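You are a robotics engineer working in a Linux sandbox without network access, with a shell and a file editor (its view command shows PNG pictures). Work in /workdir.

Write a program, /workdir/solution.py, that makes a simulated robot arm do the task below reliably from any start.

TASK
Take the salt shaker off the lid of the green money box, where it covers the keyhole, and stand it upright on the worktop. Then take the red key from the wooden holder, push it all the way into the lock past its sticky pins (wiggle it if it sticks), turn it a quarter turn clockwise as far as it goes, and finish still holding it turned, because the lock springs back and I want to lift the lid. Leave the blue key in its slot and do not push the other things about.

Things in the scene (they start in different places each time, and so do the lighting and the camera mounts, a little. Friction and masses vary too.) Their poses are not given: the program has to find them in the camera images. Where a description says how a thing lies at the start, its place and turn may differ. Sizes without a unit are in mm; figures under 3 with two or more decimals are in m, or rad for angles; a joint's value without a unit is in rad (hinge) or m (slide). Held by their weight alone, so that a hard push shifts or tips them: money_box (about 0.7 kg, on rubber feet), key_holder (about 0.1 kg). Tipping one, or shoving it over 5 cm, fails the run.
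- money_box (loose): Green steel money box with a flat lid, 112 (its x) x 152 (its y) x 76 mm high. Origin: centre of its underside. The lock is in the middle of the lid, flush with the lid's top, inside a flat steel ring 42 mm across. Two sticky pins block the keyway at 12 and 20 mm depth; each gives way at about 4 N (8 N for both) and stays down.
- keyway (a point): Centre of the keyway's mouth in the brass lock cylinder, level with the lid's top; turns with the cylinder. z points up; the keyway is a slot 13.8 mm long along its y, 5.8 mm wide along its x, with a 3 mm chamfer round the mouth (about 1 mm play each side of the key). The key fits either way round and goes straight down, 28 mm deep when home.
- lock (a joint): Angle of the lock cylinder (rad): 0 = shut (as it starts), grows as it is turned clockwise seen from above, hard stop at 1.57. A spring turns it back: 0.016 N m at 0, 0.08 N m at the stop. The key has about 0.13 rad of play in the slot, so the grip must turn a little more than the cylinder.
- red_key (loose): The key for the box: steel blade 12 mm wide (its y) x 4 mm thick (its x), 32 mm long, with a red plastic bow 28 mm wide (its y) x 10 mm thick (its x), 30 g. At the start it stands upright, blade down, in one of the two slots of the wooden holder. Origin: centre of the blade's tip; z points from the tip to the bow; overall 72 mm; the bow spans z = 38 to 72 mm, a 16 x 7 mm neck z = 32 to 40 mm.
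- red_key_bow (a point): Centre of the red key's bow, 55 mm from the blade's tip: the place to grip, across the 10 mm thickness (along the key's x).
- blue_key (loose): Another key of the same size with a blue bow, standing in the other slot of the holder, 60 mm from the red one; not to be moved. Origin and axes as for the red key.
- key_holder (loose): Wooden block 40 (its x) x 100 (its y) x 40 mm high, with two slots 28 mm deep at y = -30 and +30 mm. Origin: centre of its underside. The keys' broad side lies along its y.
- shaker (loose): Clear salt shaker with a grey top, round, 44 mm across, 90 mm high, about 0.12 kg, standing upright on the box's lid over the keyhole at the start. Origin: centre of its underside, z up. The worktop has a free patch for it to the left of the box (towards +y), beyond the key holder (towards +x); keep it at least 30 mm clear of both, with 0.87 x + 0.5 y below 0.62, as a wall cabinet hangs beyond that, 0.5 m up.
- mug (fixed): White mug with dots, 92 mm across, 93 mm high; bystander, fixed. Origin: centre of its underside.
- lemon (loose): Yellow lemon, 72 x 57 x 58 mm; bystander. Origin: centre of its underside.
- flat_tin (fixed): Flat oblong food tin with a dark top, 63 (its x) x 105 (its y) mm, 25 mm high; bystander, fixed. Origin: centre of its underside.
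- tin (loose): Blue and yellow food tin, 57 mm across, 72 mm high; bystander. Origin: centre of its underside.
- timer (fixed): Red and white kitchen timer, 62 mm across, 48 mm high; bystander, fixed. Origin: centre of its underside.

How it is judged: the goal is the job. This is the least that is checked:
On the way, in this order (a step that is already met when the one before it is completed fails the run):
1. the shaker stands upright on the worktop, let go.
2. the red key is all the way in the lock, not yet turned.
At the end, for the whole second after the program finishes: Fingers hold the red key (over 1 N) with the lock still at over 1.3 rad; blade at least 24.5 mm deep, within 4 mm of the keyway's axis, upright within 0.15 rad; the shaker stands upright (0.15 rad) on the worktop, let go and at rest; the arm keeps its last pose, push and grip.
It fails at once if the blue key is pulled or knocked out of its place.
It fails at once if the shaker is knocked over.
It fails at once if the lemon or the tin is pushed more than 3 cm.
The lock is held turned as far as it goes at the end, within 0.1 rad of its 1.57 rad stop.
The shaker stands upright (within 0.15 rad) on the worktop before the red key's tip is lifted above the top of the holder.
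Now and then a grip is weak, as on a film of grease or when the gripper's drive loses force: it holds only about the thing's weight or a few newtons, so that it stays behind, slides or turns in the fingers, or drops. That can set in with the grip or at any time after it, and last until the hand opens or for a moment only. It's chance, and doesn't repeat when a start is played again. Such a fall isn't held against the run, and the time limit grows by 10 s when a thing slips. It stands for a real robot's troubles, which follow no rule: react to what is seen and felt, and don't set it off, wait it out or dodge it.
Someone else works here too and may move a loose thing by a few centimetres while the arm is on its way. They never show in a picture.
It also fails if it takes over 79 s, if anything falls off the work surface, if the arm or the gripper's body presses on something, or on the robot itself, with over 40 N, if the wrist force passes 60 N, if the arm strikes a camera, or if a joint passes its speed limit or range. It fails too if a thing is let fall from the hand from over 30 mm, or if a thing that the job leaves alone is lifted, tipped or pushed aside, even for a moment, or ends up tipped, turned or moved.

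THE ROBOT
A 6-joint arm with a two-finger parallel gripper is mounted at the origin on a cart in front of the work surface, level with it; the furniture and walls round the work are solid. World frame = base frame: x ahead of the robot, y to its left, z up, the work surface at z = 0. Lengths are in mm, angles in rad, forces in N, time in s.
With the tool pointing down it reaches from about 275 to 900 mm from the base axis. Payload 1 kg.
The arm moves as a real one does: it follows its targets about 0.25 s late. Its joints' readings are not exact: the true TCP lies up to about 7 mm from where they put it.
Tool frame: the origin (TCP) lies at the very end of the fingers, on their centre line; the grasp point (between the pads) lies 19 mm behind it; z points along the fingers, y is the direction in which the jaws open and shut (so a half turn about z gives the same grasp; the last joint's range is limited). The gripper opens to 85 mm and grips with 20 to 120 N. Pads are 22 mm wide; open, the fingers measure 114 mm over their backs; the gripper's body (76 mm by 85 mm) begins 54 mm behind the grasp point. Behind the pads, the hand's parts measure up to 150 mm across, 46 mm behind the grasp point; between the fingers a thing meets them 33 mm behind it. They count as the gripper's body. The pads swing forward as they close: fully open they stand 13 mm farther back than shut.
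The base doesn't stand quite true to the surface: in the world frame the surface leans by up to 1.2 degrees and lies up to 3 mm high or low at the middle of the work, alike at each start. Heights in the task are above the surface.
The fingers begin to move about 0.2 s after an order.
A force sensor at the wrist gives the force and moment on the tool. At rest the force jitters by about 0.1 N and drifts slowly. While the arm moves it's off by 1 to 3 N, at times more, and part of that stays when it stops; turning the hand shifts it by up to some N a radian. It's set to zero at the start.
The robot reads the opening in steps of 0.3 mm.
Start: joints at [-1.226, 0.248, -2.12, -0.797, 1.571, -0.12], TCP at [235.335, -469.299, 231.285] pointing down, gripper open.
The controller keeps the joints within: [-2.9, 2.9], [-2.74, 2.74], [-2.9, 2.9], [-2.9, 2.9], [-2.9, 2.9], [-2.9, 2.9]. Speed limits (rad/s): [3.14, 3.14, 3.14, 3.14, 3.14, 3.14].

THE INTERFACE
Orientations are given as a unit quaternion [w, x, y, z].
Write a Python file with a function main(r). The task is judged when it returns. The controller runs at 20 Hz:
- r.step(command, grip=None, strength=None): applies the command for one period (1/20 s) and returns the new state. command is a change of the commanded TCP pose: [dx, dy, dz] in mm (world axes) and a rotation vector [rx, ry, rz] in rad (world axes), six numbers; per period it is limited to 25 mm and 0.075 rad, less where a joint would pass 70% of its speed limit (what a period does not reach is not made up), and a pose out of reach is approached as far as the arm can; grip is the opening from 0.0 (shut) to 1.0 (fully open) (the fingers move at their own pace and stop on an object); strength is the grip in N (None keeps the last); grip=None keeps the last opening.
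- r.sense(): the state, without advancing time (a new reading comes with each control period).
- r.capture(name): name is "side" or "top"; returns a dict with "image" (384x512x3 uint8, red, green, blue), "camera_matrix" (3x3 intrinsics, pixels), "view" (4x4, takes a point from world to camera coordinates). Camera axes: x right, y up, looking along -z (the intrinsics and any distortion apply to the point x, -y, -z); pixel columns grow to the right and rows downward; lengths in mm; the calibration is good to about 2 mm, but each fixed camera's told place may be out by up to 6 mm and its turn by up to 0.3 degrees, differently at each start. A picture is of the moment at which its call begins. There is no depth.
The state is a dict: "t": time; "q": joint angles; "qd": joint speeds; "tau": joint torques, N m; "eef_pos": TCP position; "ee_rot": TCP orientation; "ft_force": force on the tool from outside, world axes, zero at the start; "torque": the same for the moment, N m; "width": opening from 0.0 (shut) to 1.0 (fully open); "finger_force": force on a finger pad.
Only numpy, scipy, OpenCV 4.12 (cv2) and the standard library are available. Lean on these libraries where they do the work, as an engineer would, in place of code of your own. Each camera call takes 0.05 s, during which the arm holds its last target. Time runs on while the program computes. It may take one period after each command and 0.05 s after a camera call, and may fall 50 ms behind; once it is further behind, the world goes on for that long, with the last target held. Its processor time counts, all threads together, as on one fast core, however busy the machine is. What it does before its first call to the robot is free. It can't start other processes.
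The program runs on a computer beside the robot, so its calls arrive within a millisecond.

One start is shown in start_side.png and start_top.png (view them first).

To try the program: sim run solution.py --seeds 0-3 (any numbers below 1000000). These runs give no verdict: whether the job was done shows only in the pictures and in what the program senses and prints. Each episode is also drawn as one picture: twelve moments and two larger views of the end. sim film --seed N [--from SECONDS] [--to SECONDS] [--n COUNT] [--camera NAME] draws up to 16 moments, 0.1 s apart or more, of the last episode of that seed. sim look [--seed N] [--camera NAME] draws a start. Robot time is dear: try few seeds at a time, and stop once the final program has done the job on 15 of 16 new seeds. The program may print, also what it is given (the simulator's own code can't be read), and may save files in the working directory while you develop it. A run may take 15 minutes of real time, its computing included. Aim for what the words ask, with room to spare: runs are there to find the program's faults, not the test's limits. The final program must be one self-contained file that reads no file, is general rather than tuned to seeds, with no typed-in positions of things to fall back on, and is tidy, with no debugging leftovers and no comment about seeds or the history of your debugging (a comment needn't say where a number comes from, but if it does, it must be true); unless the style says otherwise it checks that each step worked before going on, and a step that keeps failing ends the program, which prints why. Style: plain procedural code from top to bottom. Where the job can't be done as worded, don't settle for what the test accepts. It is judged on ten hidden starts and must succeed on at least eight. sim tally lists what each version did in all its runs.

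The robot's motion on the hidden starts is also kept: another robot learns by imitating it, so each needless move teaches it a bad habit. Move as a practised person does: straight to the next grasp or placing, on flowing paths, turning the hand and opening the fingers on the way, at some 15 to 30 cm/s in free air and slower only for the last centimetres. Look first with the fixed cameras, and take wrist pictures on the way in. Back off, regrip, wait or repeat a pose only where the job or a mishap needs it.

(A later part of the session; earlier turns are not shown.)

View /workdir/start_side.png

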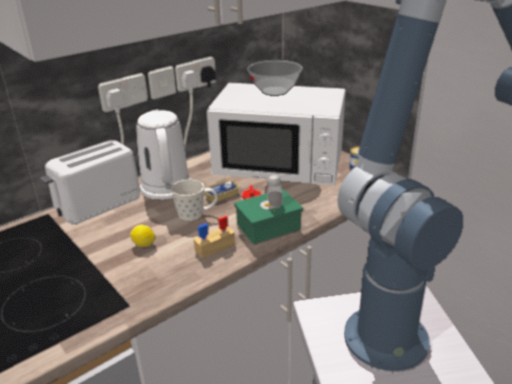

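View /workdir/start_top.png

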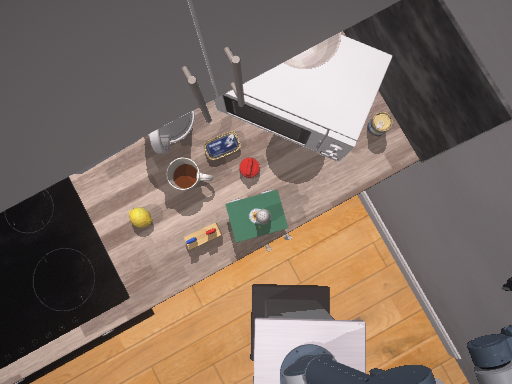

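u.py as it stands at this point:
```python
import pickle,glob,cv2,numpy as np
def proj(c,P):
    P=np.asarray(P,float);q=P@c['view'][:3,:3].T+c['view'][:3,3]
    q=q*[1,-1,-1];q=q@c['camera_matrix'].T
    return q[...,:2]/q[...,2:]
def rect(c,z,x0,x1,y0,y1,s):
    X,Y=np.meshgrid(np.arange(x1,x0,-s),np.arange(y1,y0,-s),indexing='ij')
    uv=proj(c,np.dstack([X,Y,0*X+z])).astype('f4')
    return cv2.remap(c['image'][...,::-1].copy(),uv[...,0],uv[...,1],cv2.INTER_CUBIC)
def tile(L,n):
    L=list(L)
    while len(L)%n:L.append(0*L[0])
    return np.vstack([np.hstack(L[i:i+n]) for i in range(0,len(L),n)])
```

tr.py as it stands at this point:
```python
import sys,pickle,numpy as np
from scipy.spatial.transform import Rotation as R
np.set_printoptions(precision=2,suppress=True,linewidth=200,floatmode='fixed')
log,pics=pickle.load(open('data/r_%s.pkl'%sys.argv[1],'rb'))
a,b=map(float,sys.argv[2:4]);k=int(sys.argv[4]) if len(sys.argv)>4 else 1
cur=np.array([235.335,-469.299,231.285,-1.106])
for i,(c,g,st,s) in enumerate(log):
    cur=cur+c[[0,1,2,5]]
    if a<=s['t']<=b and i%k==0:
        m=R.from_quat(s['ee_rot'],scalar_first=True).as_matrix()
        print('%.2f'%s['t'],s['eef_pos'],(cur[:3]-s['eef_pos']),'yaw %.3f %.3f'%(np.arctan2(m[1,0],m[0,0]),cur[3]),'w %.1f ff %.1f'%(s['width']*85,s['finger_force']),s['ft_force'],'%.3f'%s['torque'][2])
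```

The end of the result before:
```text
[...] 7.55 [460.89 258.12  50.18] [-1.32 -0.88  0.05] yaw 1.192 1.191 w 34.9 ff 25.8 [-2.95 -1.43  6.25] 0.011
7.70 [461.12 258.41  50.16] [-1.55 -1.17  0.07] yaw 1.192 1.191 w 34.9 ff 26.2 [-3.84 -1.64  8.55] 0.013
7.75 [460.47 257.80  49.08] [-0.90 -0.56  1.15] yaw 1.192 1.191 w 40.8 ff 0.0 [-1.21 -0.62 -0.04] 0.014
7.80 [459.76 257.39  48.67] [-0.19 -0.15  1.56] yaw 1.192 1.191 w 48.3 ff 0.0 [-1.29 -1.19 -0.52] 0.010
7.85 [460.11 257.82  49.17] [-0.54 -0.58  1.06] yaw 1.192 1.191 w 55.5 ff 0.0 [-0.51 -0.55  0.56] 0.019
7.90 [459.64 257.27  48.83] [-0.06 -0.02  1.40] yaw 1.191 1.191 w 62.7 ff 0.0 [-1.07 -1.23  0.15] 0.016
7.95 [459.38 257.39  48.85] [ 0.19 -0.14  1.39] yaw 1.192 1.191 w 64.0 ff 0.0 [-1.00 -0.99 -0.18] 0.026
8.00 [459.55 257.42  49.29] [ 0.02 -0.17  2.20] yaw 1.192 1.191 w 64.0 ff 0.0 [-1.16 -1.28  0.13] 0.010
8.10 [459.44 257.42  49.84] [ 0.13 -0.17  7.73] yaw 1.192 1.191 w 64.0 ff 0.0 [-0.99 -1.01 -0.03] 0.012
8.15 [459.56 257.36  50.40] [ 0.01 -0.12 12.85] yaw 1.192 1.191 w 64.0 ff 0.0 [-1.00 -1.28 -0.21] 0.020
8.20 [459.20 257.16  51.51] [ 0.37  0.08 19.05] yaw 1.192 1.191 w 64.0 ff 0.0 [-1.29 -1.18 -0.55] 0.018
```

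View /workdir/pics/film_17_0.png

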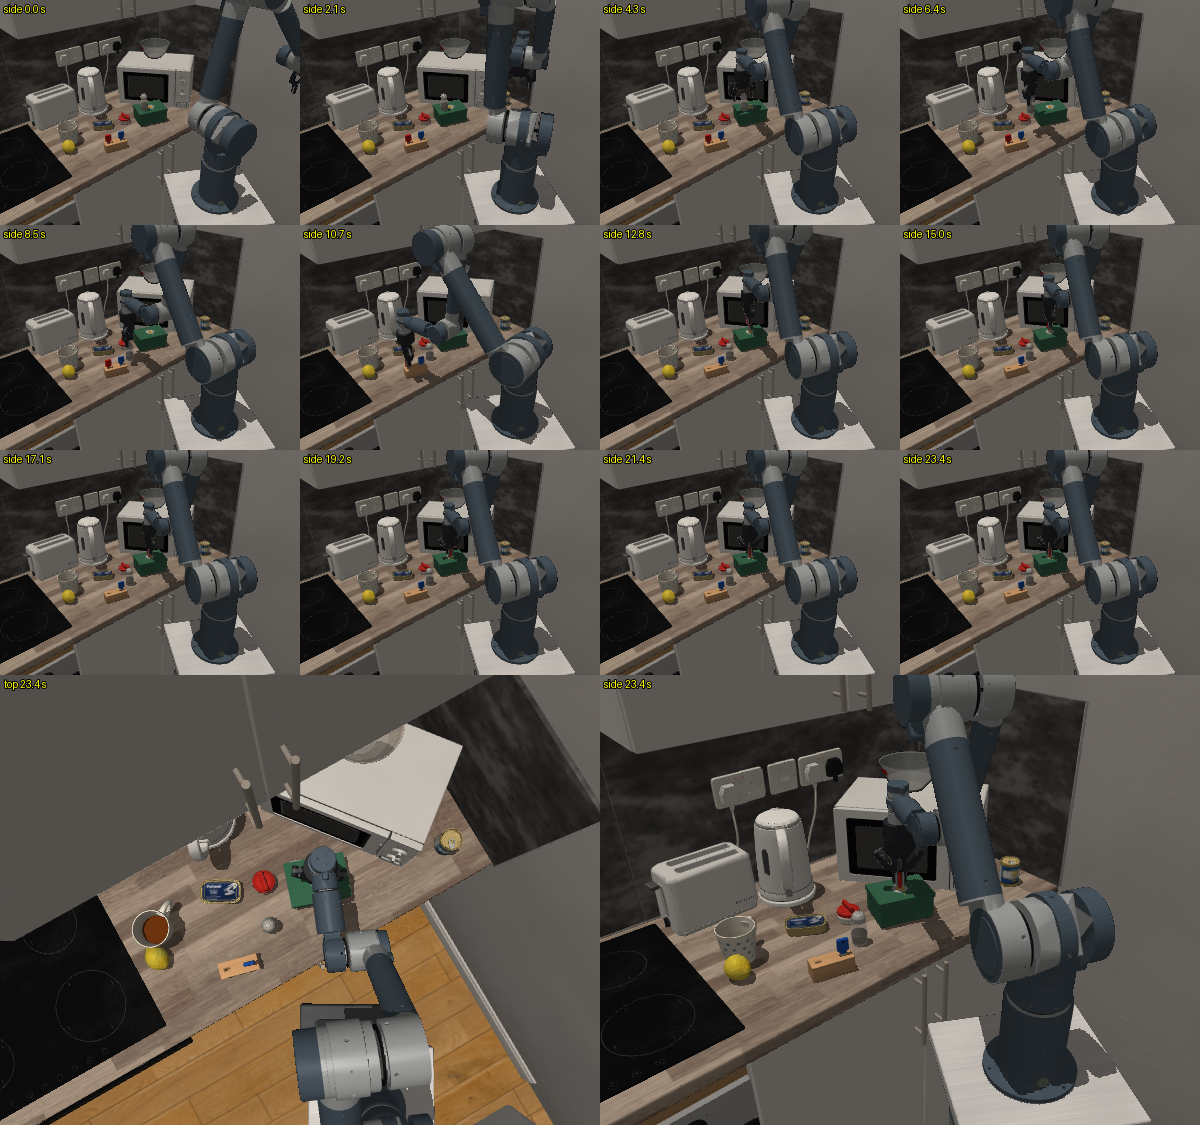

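```bash
cd /workdir; python3 tr.py 5458 9.5 11.4 1;python3 tr.py 8053 10 11.1 1; python3 tr.py 8053 12.6 15 3;python3 tr.py 3230 13.4 15.8 3; cat > sv.py <<'E'
import sys
from u import *
log,pics=pickle.load(open('data/r_%s.pkl'%sys.argv[1],'rb'))
cam=sys.argv[2];a,b=map(float,sys.argv[3:5]);L=[]
for n,s,c in pics:
    if n==cam and a<=s['t']<=b:
        im=c['image'][(130 if n=='side' else 120):(290 if n=='side' else 280),140:340,::-1]
        im=cv2.resize(im,None,fx=2,fy=2,interpolation=cv2.INTER_CUBIC);cv2.putText(im,'%.2f'%s['t'],(2,15),0,.6,(0,255,255),2);L.append(im)
cv2.imwrite('S.png',tile(L,5))
E
python3 sv.py 8053 side 0 30
```

View /workdir/S.png

```text
9.50 [358.79 357.39 115.27] [ -7.87   7.35 -41.48] yaw 1.747 1.791 w 36.0 ff 0.0 [-1.47 -1.05  0.39] 0.013
9.55 [355.60 359.33 108.01] [ -4.46   5.49 -40.95] yaw 1.761 1.791 w 36.0 ff 0.0 [-1.18 -1.99 -0.89] 0.017
9.60 [354.64 361.88 101.08] [ -3.37   2.98 -39.14] yaw 1.771 1.791 w 36.0 ff 0.0 [ 0.50 -1.79  2.44] 0.026
9.70 [352.31 363.22  83.65] [ -0.97   1.66 -26.62] yaw 1.782 1.791 w 36.0 ff 0.0 [-0.52 -1.30 -1.05] 0.013
9.75 [351.54 363.44  76.79] [ -0.16   1.46 -20.59] yaw 1.785 1.791 w 36.0 ff 0.0 [-0.88 -2.26 -0.75] 0.014
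9.80 [351.49 364.04  71.63] [ -0.11   0.86 -15.42] yaw 1.787 1.791 w 36.0 ff 0.0 [-0.65 -1.40  0.10] 0.016
9.85 [351.34 364.23  67.20] [  0.05   0.66 -10.99] yaw 1.789 1.791 w 36.0 ff 0.0 [-0.69 -1.66  0.03] 0.018
9.90 [351.28 364.42  63.88] [ 0.11  0.48 -7.67] yaw 1.790 1.791 w 36.0 ff 0.0 [-1.27 -1.44 -0.63] 0.016
10.00 [351.49 364.82  60.17] [-0.11  0.08 -3.96] yaw 1.791 1.791 w 36.0 ff 0.0 [-0.74 -1.47 -0.33] 0.016
10.05 [351.52 364.90  59.08] [-0.13 -0.01 -2.87] yaw 1.791 1.791 w 36.0 ff 0.0 [-0.88 -1.39 -0.27] 0.017
10.10 [351.57 364.99  58.36] [-0.18 -0.09 -2.15] yaw 1.791 1.791 w 36.0 ff 0.0 [-0.52 -1.60  0.04] 0.006
10.15 [351.58 365.03  57.85] [-0.20 -0.14 -1.64] yaw 1.791 1.791 w 36.0 ff 0.0 [-0.55 -1.29 -0.10] 0.011
10.20 [351.59 365.06  57.47] [-0.20 -0.16 -1.26] yaw 1.791 1.791 w 30.1 ff 0.0 [-0.65 -1.49 -0.08] 0.020
10.25 [351.57 365.06  57.17] [-0.18 -0.16 -0.96] yaw 1.791 1.791 w 22.7 ff 0.0 [-0.84 -1.58  0.07] 0.019
10.30 [351.55 365.06  56.95] [-0.17 -0.16 -0.74] yaw 1.791 1.791 w 15.2 ff 0.0 [-0.52 -1.80  0.12] 0.011
10.35 [351.68 365.11  56.87] [-0.30 -0.21 -0.67] yaw 1.791 1.791 w 9.3 ff 34.2 [-0.19 -1.96 -0.52] 0.018
10.40 [351.57 365.13  56.78] [-0.19 -0.23 -0.57] yaw 1.791 1.791 w 9.3 ff 34.4 [-1.02 -1.86  1.16] 0.018
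10.55 [351.70 365.23  56.76] [-0.31 -0.33  0.72] yaw 1.791 1.791 w 9.3 ff 34.6 [-0.98 -1.89  2.16] 0.013
10.65 [351.71 365.24  56.75] [-0.33 -0.34  6.79] yaw 1.791 1.791 w 9.3 ff 34.6 [-0.99 -1.93  2.41] 0.022
10.70 [351.70 365.22  56.76] [-0.31 -0.32 12.46] yaw 1.791 1.791 w 9.3 ff 34.6 [-0.50 -1.61  1.97] 0.013
10.75 [351.31 364.80  56.88] [ 0.07  0.09 19.65] yaw 1.791 1.791 w 9.3 ff 34.3 [-0.45 -1.81 -0.43] 0.020
10.85 [350.49 364.28  62.31] [ 0.78  0.54 33.72] yaw 1.791 1.791 w 9.3 ff 34.2 [-1.37 -2.28 -1.26] 0.014
10.90 [351.04 364.63  67.04] [ 0.16  0.14 40.99] yaw 1.791 1.791 w 9.3 ff 34.2 [ 0.51 -1.43 -0.57] 0.004
10.95 [350.03 363.78  72.30] [ 1.14  0.96 47.98] yaw 1.791 1.791 w 9.3 ff 34.2 [-0.26 -2.28 -2.15] 0.015
11.05 [349.94 363.62  90.24] [ 4.29 -2.08 51.43] yaw 1.791 1.791 w 9.3 ff 34.2 [ 0.68 -1.90 -0.02] 0.018
11.10 [349.93 363.96  99.28] [ 8.28 -6.59 49.55] yaw 1.792 1.791 w 9.3 ff 34.2 [-0.51 -1.92 -0.62] 0.009
11.15 [349.42 363.08 108.19] [ 14.47 -11.59  45.48] yaw 1.794 1.790 w 9.3 ff 34.2 [-1.69 -2.07 -1.94] 0.016
11.25 [353.35 361.12 129.05] [ 25.70 -26.44  27.46] yaw 1.796 1.789 w 9.3 ff 34.2 [-0.34 -1.19  1.09] 0.008
11.30 [355.93 358.90 136.83] [ 31.27 -33.30  19.78] yaw 1.797 1.788 w 9.3 ff 34.2 [-1.97 -1.21  1.12] 0.009
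11.35 [359.80 353.99 142.31] [ 35.69 -37.37  14.39] yaw 1.798 1.788 w 9.3 ff 34.2 [-2.46 -0.99  0.49] 0.014
10.00 [388.97 275.17  56.79] [ 0.01  0.09 -0.21] yaw 1.653 1.653 w 9.3 ff 34.1 [ 0.08  1.32 -0.25] -0.002
10.05 [388.88 275.16  56.70] [ 0.10  0.09 -0.11] yaw 1.653 1.653 w 9.3 ff 34.3 [-0.63  1.15  1.06] 0.011
10.20 [388.94 275.21  56.69] [0.05 0.05 1.16] yaw 1.653 1.653 w 9.3 ff 34.3 [-0.59  1.02  1.42] 0.020
10.30 [388.94 275.21  56.69] [0.05 0.05 7.23] yaw 1.653 1.653 w 9.3 ff 34.3 [-0.60  1.06  1.26] 0.007
10.35 [388.93 275.21  56.70] [ 0.05  0.05 12.91] yaw 1.653 1.653 w 9.3 ff 34.3 [-0.55  1.08  1.08] 0.013
10.40 [388.65 274.98  57.12] [ 0.33  0.28 19.79] yaw 1.653 1.653 w 9.3 ff 34.2 [-0.22  1.11 -1.06] 0.007
10.50 [388.69 275.08  63.38] [ 0.17  0.13 33.03] yaw 1.653 1.653 w 9.3 ff 34.2 [ 0.16  1.10 -0.73] 0.006
10.55 [388.98 275.23  67.83] [-0.20 -0.04 40.58] yaw 1.653 1.653 w 9.3 ff 34.2 [-0.11  0.90 -1.06] 0.013
10.60 [388.19 274.67  73.18] [ 0.55  0.50 47.47] yaw 1.653 1.653 w 9.3 ff 34.2 [ 0.42  0.82 -2.25] 0.011
10.70 [389.28 275.33  91.79] [ 1.32 -3.94 50.36] yaw 1.653 1.661 w 9.3 ff 34.2 [-0.70  0.56  0.56] 0.008
10.75 [389.91 275.81 101.25] [ 3.11 -9.25 47.99] yaw 1.654 1.672 w 9.3 ff 34.2 [ 0.05  2.13 -0.53] 0.013
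10.80 [389.02 275.07 110.17] [  7.40 -15.31  43.83] yaw 1.658 1.687 w 9.3 ff 34.2 [-1.68  2.07 -1.82] 0.005
10.90 [391.85 272.15 131.08] [ 13.89 -31.35  25.68] yaw 1.671 1.729 w 9.3 ff 34.2 [-0.14  1.56  1.59] 0.013
10.95 [393.35 269.50 138.84] [ 17.42 -38.96  17.98] yaw 1.680 1.752 w 9.3 ff 34.2 [-0.51  3.46  1.80] 0.016
11.00 [395.65 263.74 144.37] [ 20.19 -43.45  12.50] yaw 1.694 1.775 w 9.3 ff 34.2 [-1.22  1.06  0.69] 0.017
11.10 [403.30 247.71 151.45] [ 22.80 -47.91   5.52] yaw 1.726 1.820 w 9.3 ff 34.2 [-0.99  0.58  0.58] 0.011
12.75 [483.29  85.58 125.80] [-0.15 -0.06 -0.64] yaw 2.074 2.074 w 9.1 ff 64.0 [-0.91  1.08  0.19] 0.006
12.90 [483.26  85.54 125.47] [-0.09 -0.01 -1.51] yaw 2.074 2.074 w 9.1 ff 64.0 [-0.46  1.30  0.16] 0.007
13.05 [483.20  85.53 124.51] [-0.01  0.01 -1.74] yaw 2.074 2.074 w 9.1 ff 64.0 [-0.85  1.14  0.21] 0.009
13.20 [483.19  85.53 123.37] [-0.00  0.00 -1.80] yaw 2.074 2.074 w 9.1 ff 64.0 [-0.84  1.00  0.21] 0.016
13.35 [483.20  85.53 122.20] [-0.01  0.00 -1.83] yaw 2.074 2.074 w 9.1 ff 64.0 [-0.48  1.10 -0.03] -0.003
13.50 [483.21  85.53 121.02] [-0.01  0.00 -1.85] yaw 2.074 2.074 w 9.1 ff 64.0 [-0.79  1.17  0.10] 0.003
13.65 [483.22  85.53 119.83] [-0.02  0.00 -1.86] yaw 2.074 2.074 w 9.1 ff 64.0 [-0.43  1.10 -0.18] 0.004
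13.80 [483.37  85.38 118.72] [-0.15  0.14 -3.15] yaw 2.074 2.074 w 9.1 ff 64.1 [-0.30  0.67 -0.23] 0.007
13.95 [483.38  85.34 116.81] [-0.11  0.13 -4.24] yaw 2.074 2.074 w 9.1 ff 64.1 [-0.67  0.94 -0.25] 0.011
14.10 [483.38  85.33 114.11] [-0.08  0.10 -4.54] yaw 2.073 2.074 w 9.1 ff 64.1 [-0.44  0.77  0.10] 0.004
14.25 [483.39  85.32 111.19] [-0.07  0.07 -4.61] yaw 2.074 2.074 w 9.1 ff 64.1 [-0.25  0.34  0.55] -0.000
14.40 [484.30  85.65 109.16] [-0.88 -0.26 -5.13] yaw 2.074 2.074 w 9.1 ff 64.9 [-1.15  1.04  3.90] 0.013
14.55 [484.29  85.65 106.26] [-0.64 -0.19 -4.62] yaw 2.074 2.074 w 9.1 ff 64.8 [-0.41  1.29  3.51] 0.015
14.70 [484.30  85.65 103.58] [-0.46 -0.14 -4.32] yaw 2.074 2.074 w 9.1 ff 64.8 [0.49 1.14 3.66] 0.010
14.85 [484.40  85.66 101.38] [-0.41 -0.11 -4.26] yaw 2.074 2.074 w 9.1 ff 65.5 [-1.90  1.04  8.05] 0.000
15.00 [484.45  85.64  99.03] [-0.39 -0.06 -2.87] yaw 2.074 2.074 w 9.1 ff 65.5 [-1.73  0.61  7.75] 0.009
13.40 [476.22 100.58 126.49] [-1.14 -0.30 -1.00] yaw 1.823 1.822 w 9.1 ff 64.0 [-0.36 -0.05 -0.09] -0.001
13.65 [475.43 100.43 125.69] [-0.20 -0.10 -1.40] yaw 1.823 1.822 w 9.1 ff 64.0 [-0.40  0.07 -0.03] 0.003
13.80 [475.32 100.42 124.84] [-0.05 -0.06 -1.74] yaw 1.823 1.822 w 9.1 ff 64.0 [-0.37 -0.04 -0.25] -0.001
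13.95 [475.30 100.42 123.71] [-0.02 -0.04 -1.81] yaw 1.823 1.822 w 9.1 ff 64.0 [-0.31  0.13 -0.25] 0.003
14.10 [475.30 100.42 122.53] [-0.01 -0.03 -1.83] yaw 1.823 1.822 w 9.1 ff 64.0 [-0.04  0.02 -0.28] 0.003
14.25 [475.31 100.42 121.35] [-0.02 -0.02 -1.85] yaw 1.823 1.822 w 9.1 ff 64.0 [-0.21  0.20 -0.30] 0.007
14.40 [475.32 100.37 120.16] [-0.02  0.02 -1.86] yaw 1.823 1.822 w 9.1 ff 64.0 [-0.18  0.02 -0.38] 0.008
14.55 [475.61 100.40 119.20] [-0.29 -0.02 -2.66] yaw 1.822 1.822 w 9.1 ff 64.2 [-0.26  0.27  0.17] 0.007
14.70 [475.76 100.38 117.74] [-0.32  0.01 -4.03] yaw 1.822 1.822 w 9.1 ff 64.3 [0.64 0.36 0.21] 0.001
14.85 [475.79 100.38 115.32] [-0.22  0.01 -4.48] yaw 1.822 1.822 w 9.1 ff 64.3 [ 0.66  0.41 -0.25] -0.001
15.00 [475.83 100.38 112.52] [-0.15  0.01 -4.64] yaw 1.822 1.822 w 9.1 ff 64.3 [0.57 0.39 0.15] -0.001
15.15 [475.97 100.38 109.81] [-0.21  0.01 -4.86] yaw 1.822 1.822 w 9.1 ff 64.9 [-1.24  0.43  3.77] 0.001
15.30 [476.01 100.40 106.99] [-0.20 -0.00 -4.31] yaw 1.822 1.822 w 9.1 ff 64.9 [-1.06  0.37  3.87] 0.000
15.45 [476.05 100.38 104.31] [-0.17  0.01 -3.85] yaw 1.822 1.822 w 9.1 ff 64.9 [-0.58  0.19  4.09] 0.001
15.60 [476.17 100.38 102.01] [-0.24  0.01 -3.75] yaw 1.822 1.822 w 9.1 ff 65.5 [-2.33 -0.01  7.51] -0.006
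15.75 [476.70 100.44 100.41] [-0.68 -0.04 -3.64] yaw 1.822 1.822 w 9.1 ff 65.5 [-2.10  0.25  7.74] 0.003
```

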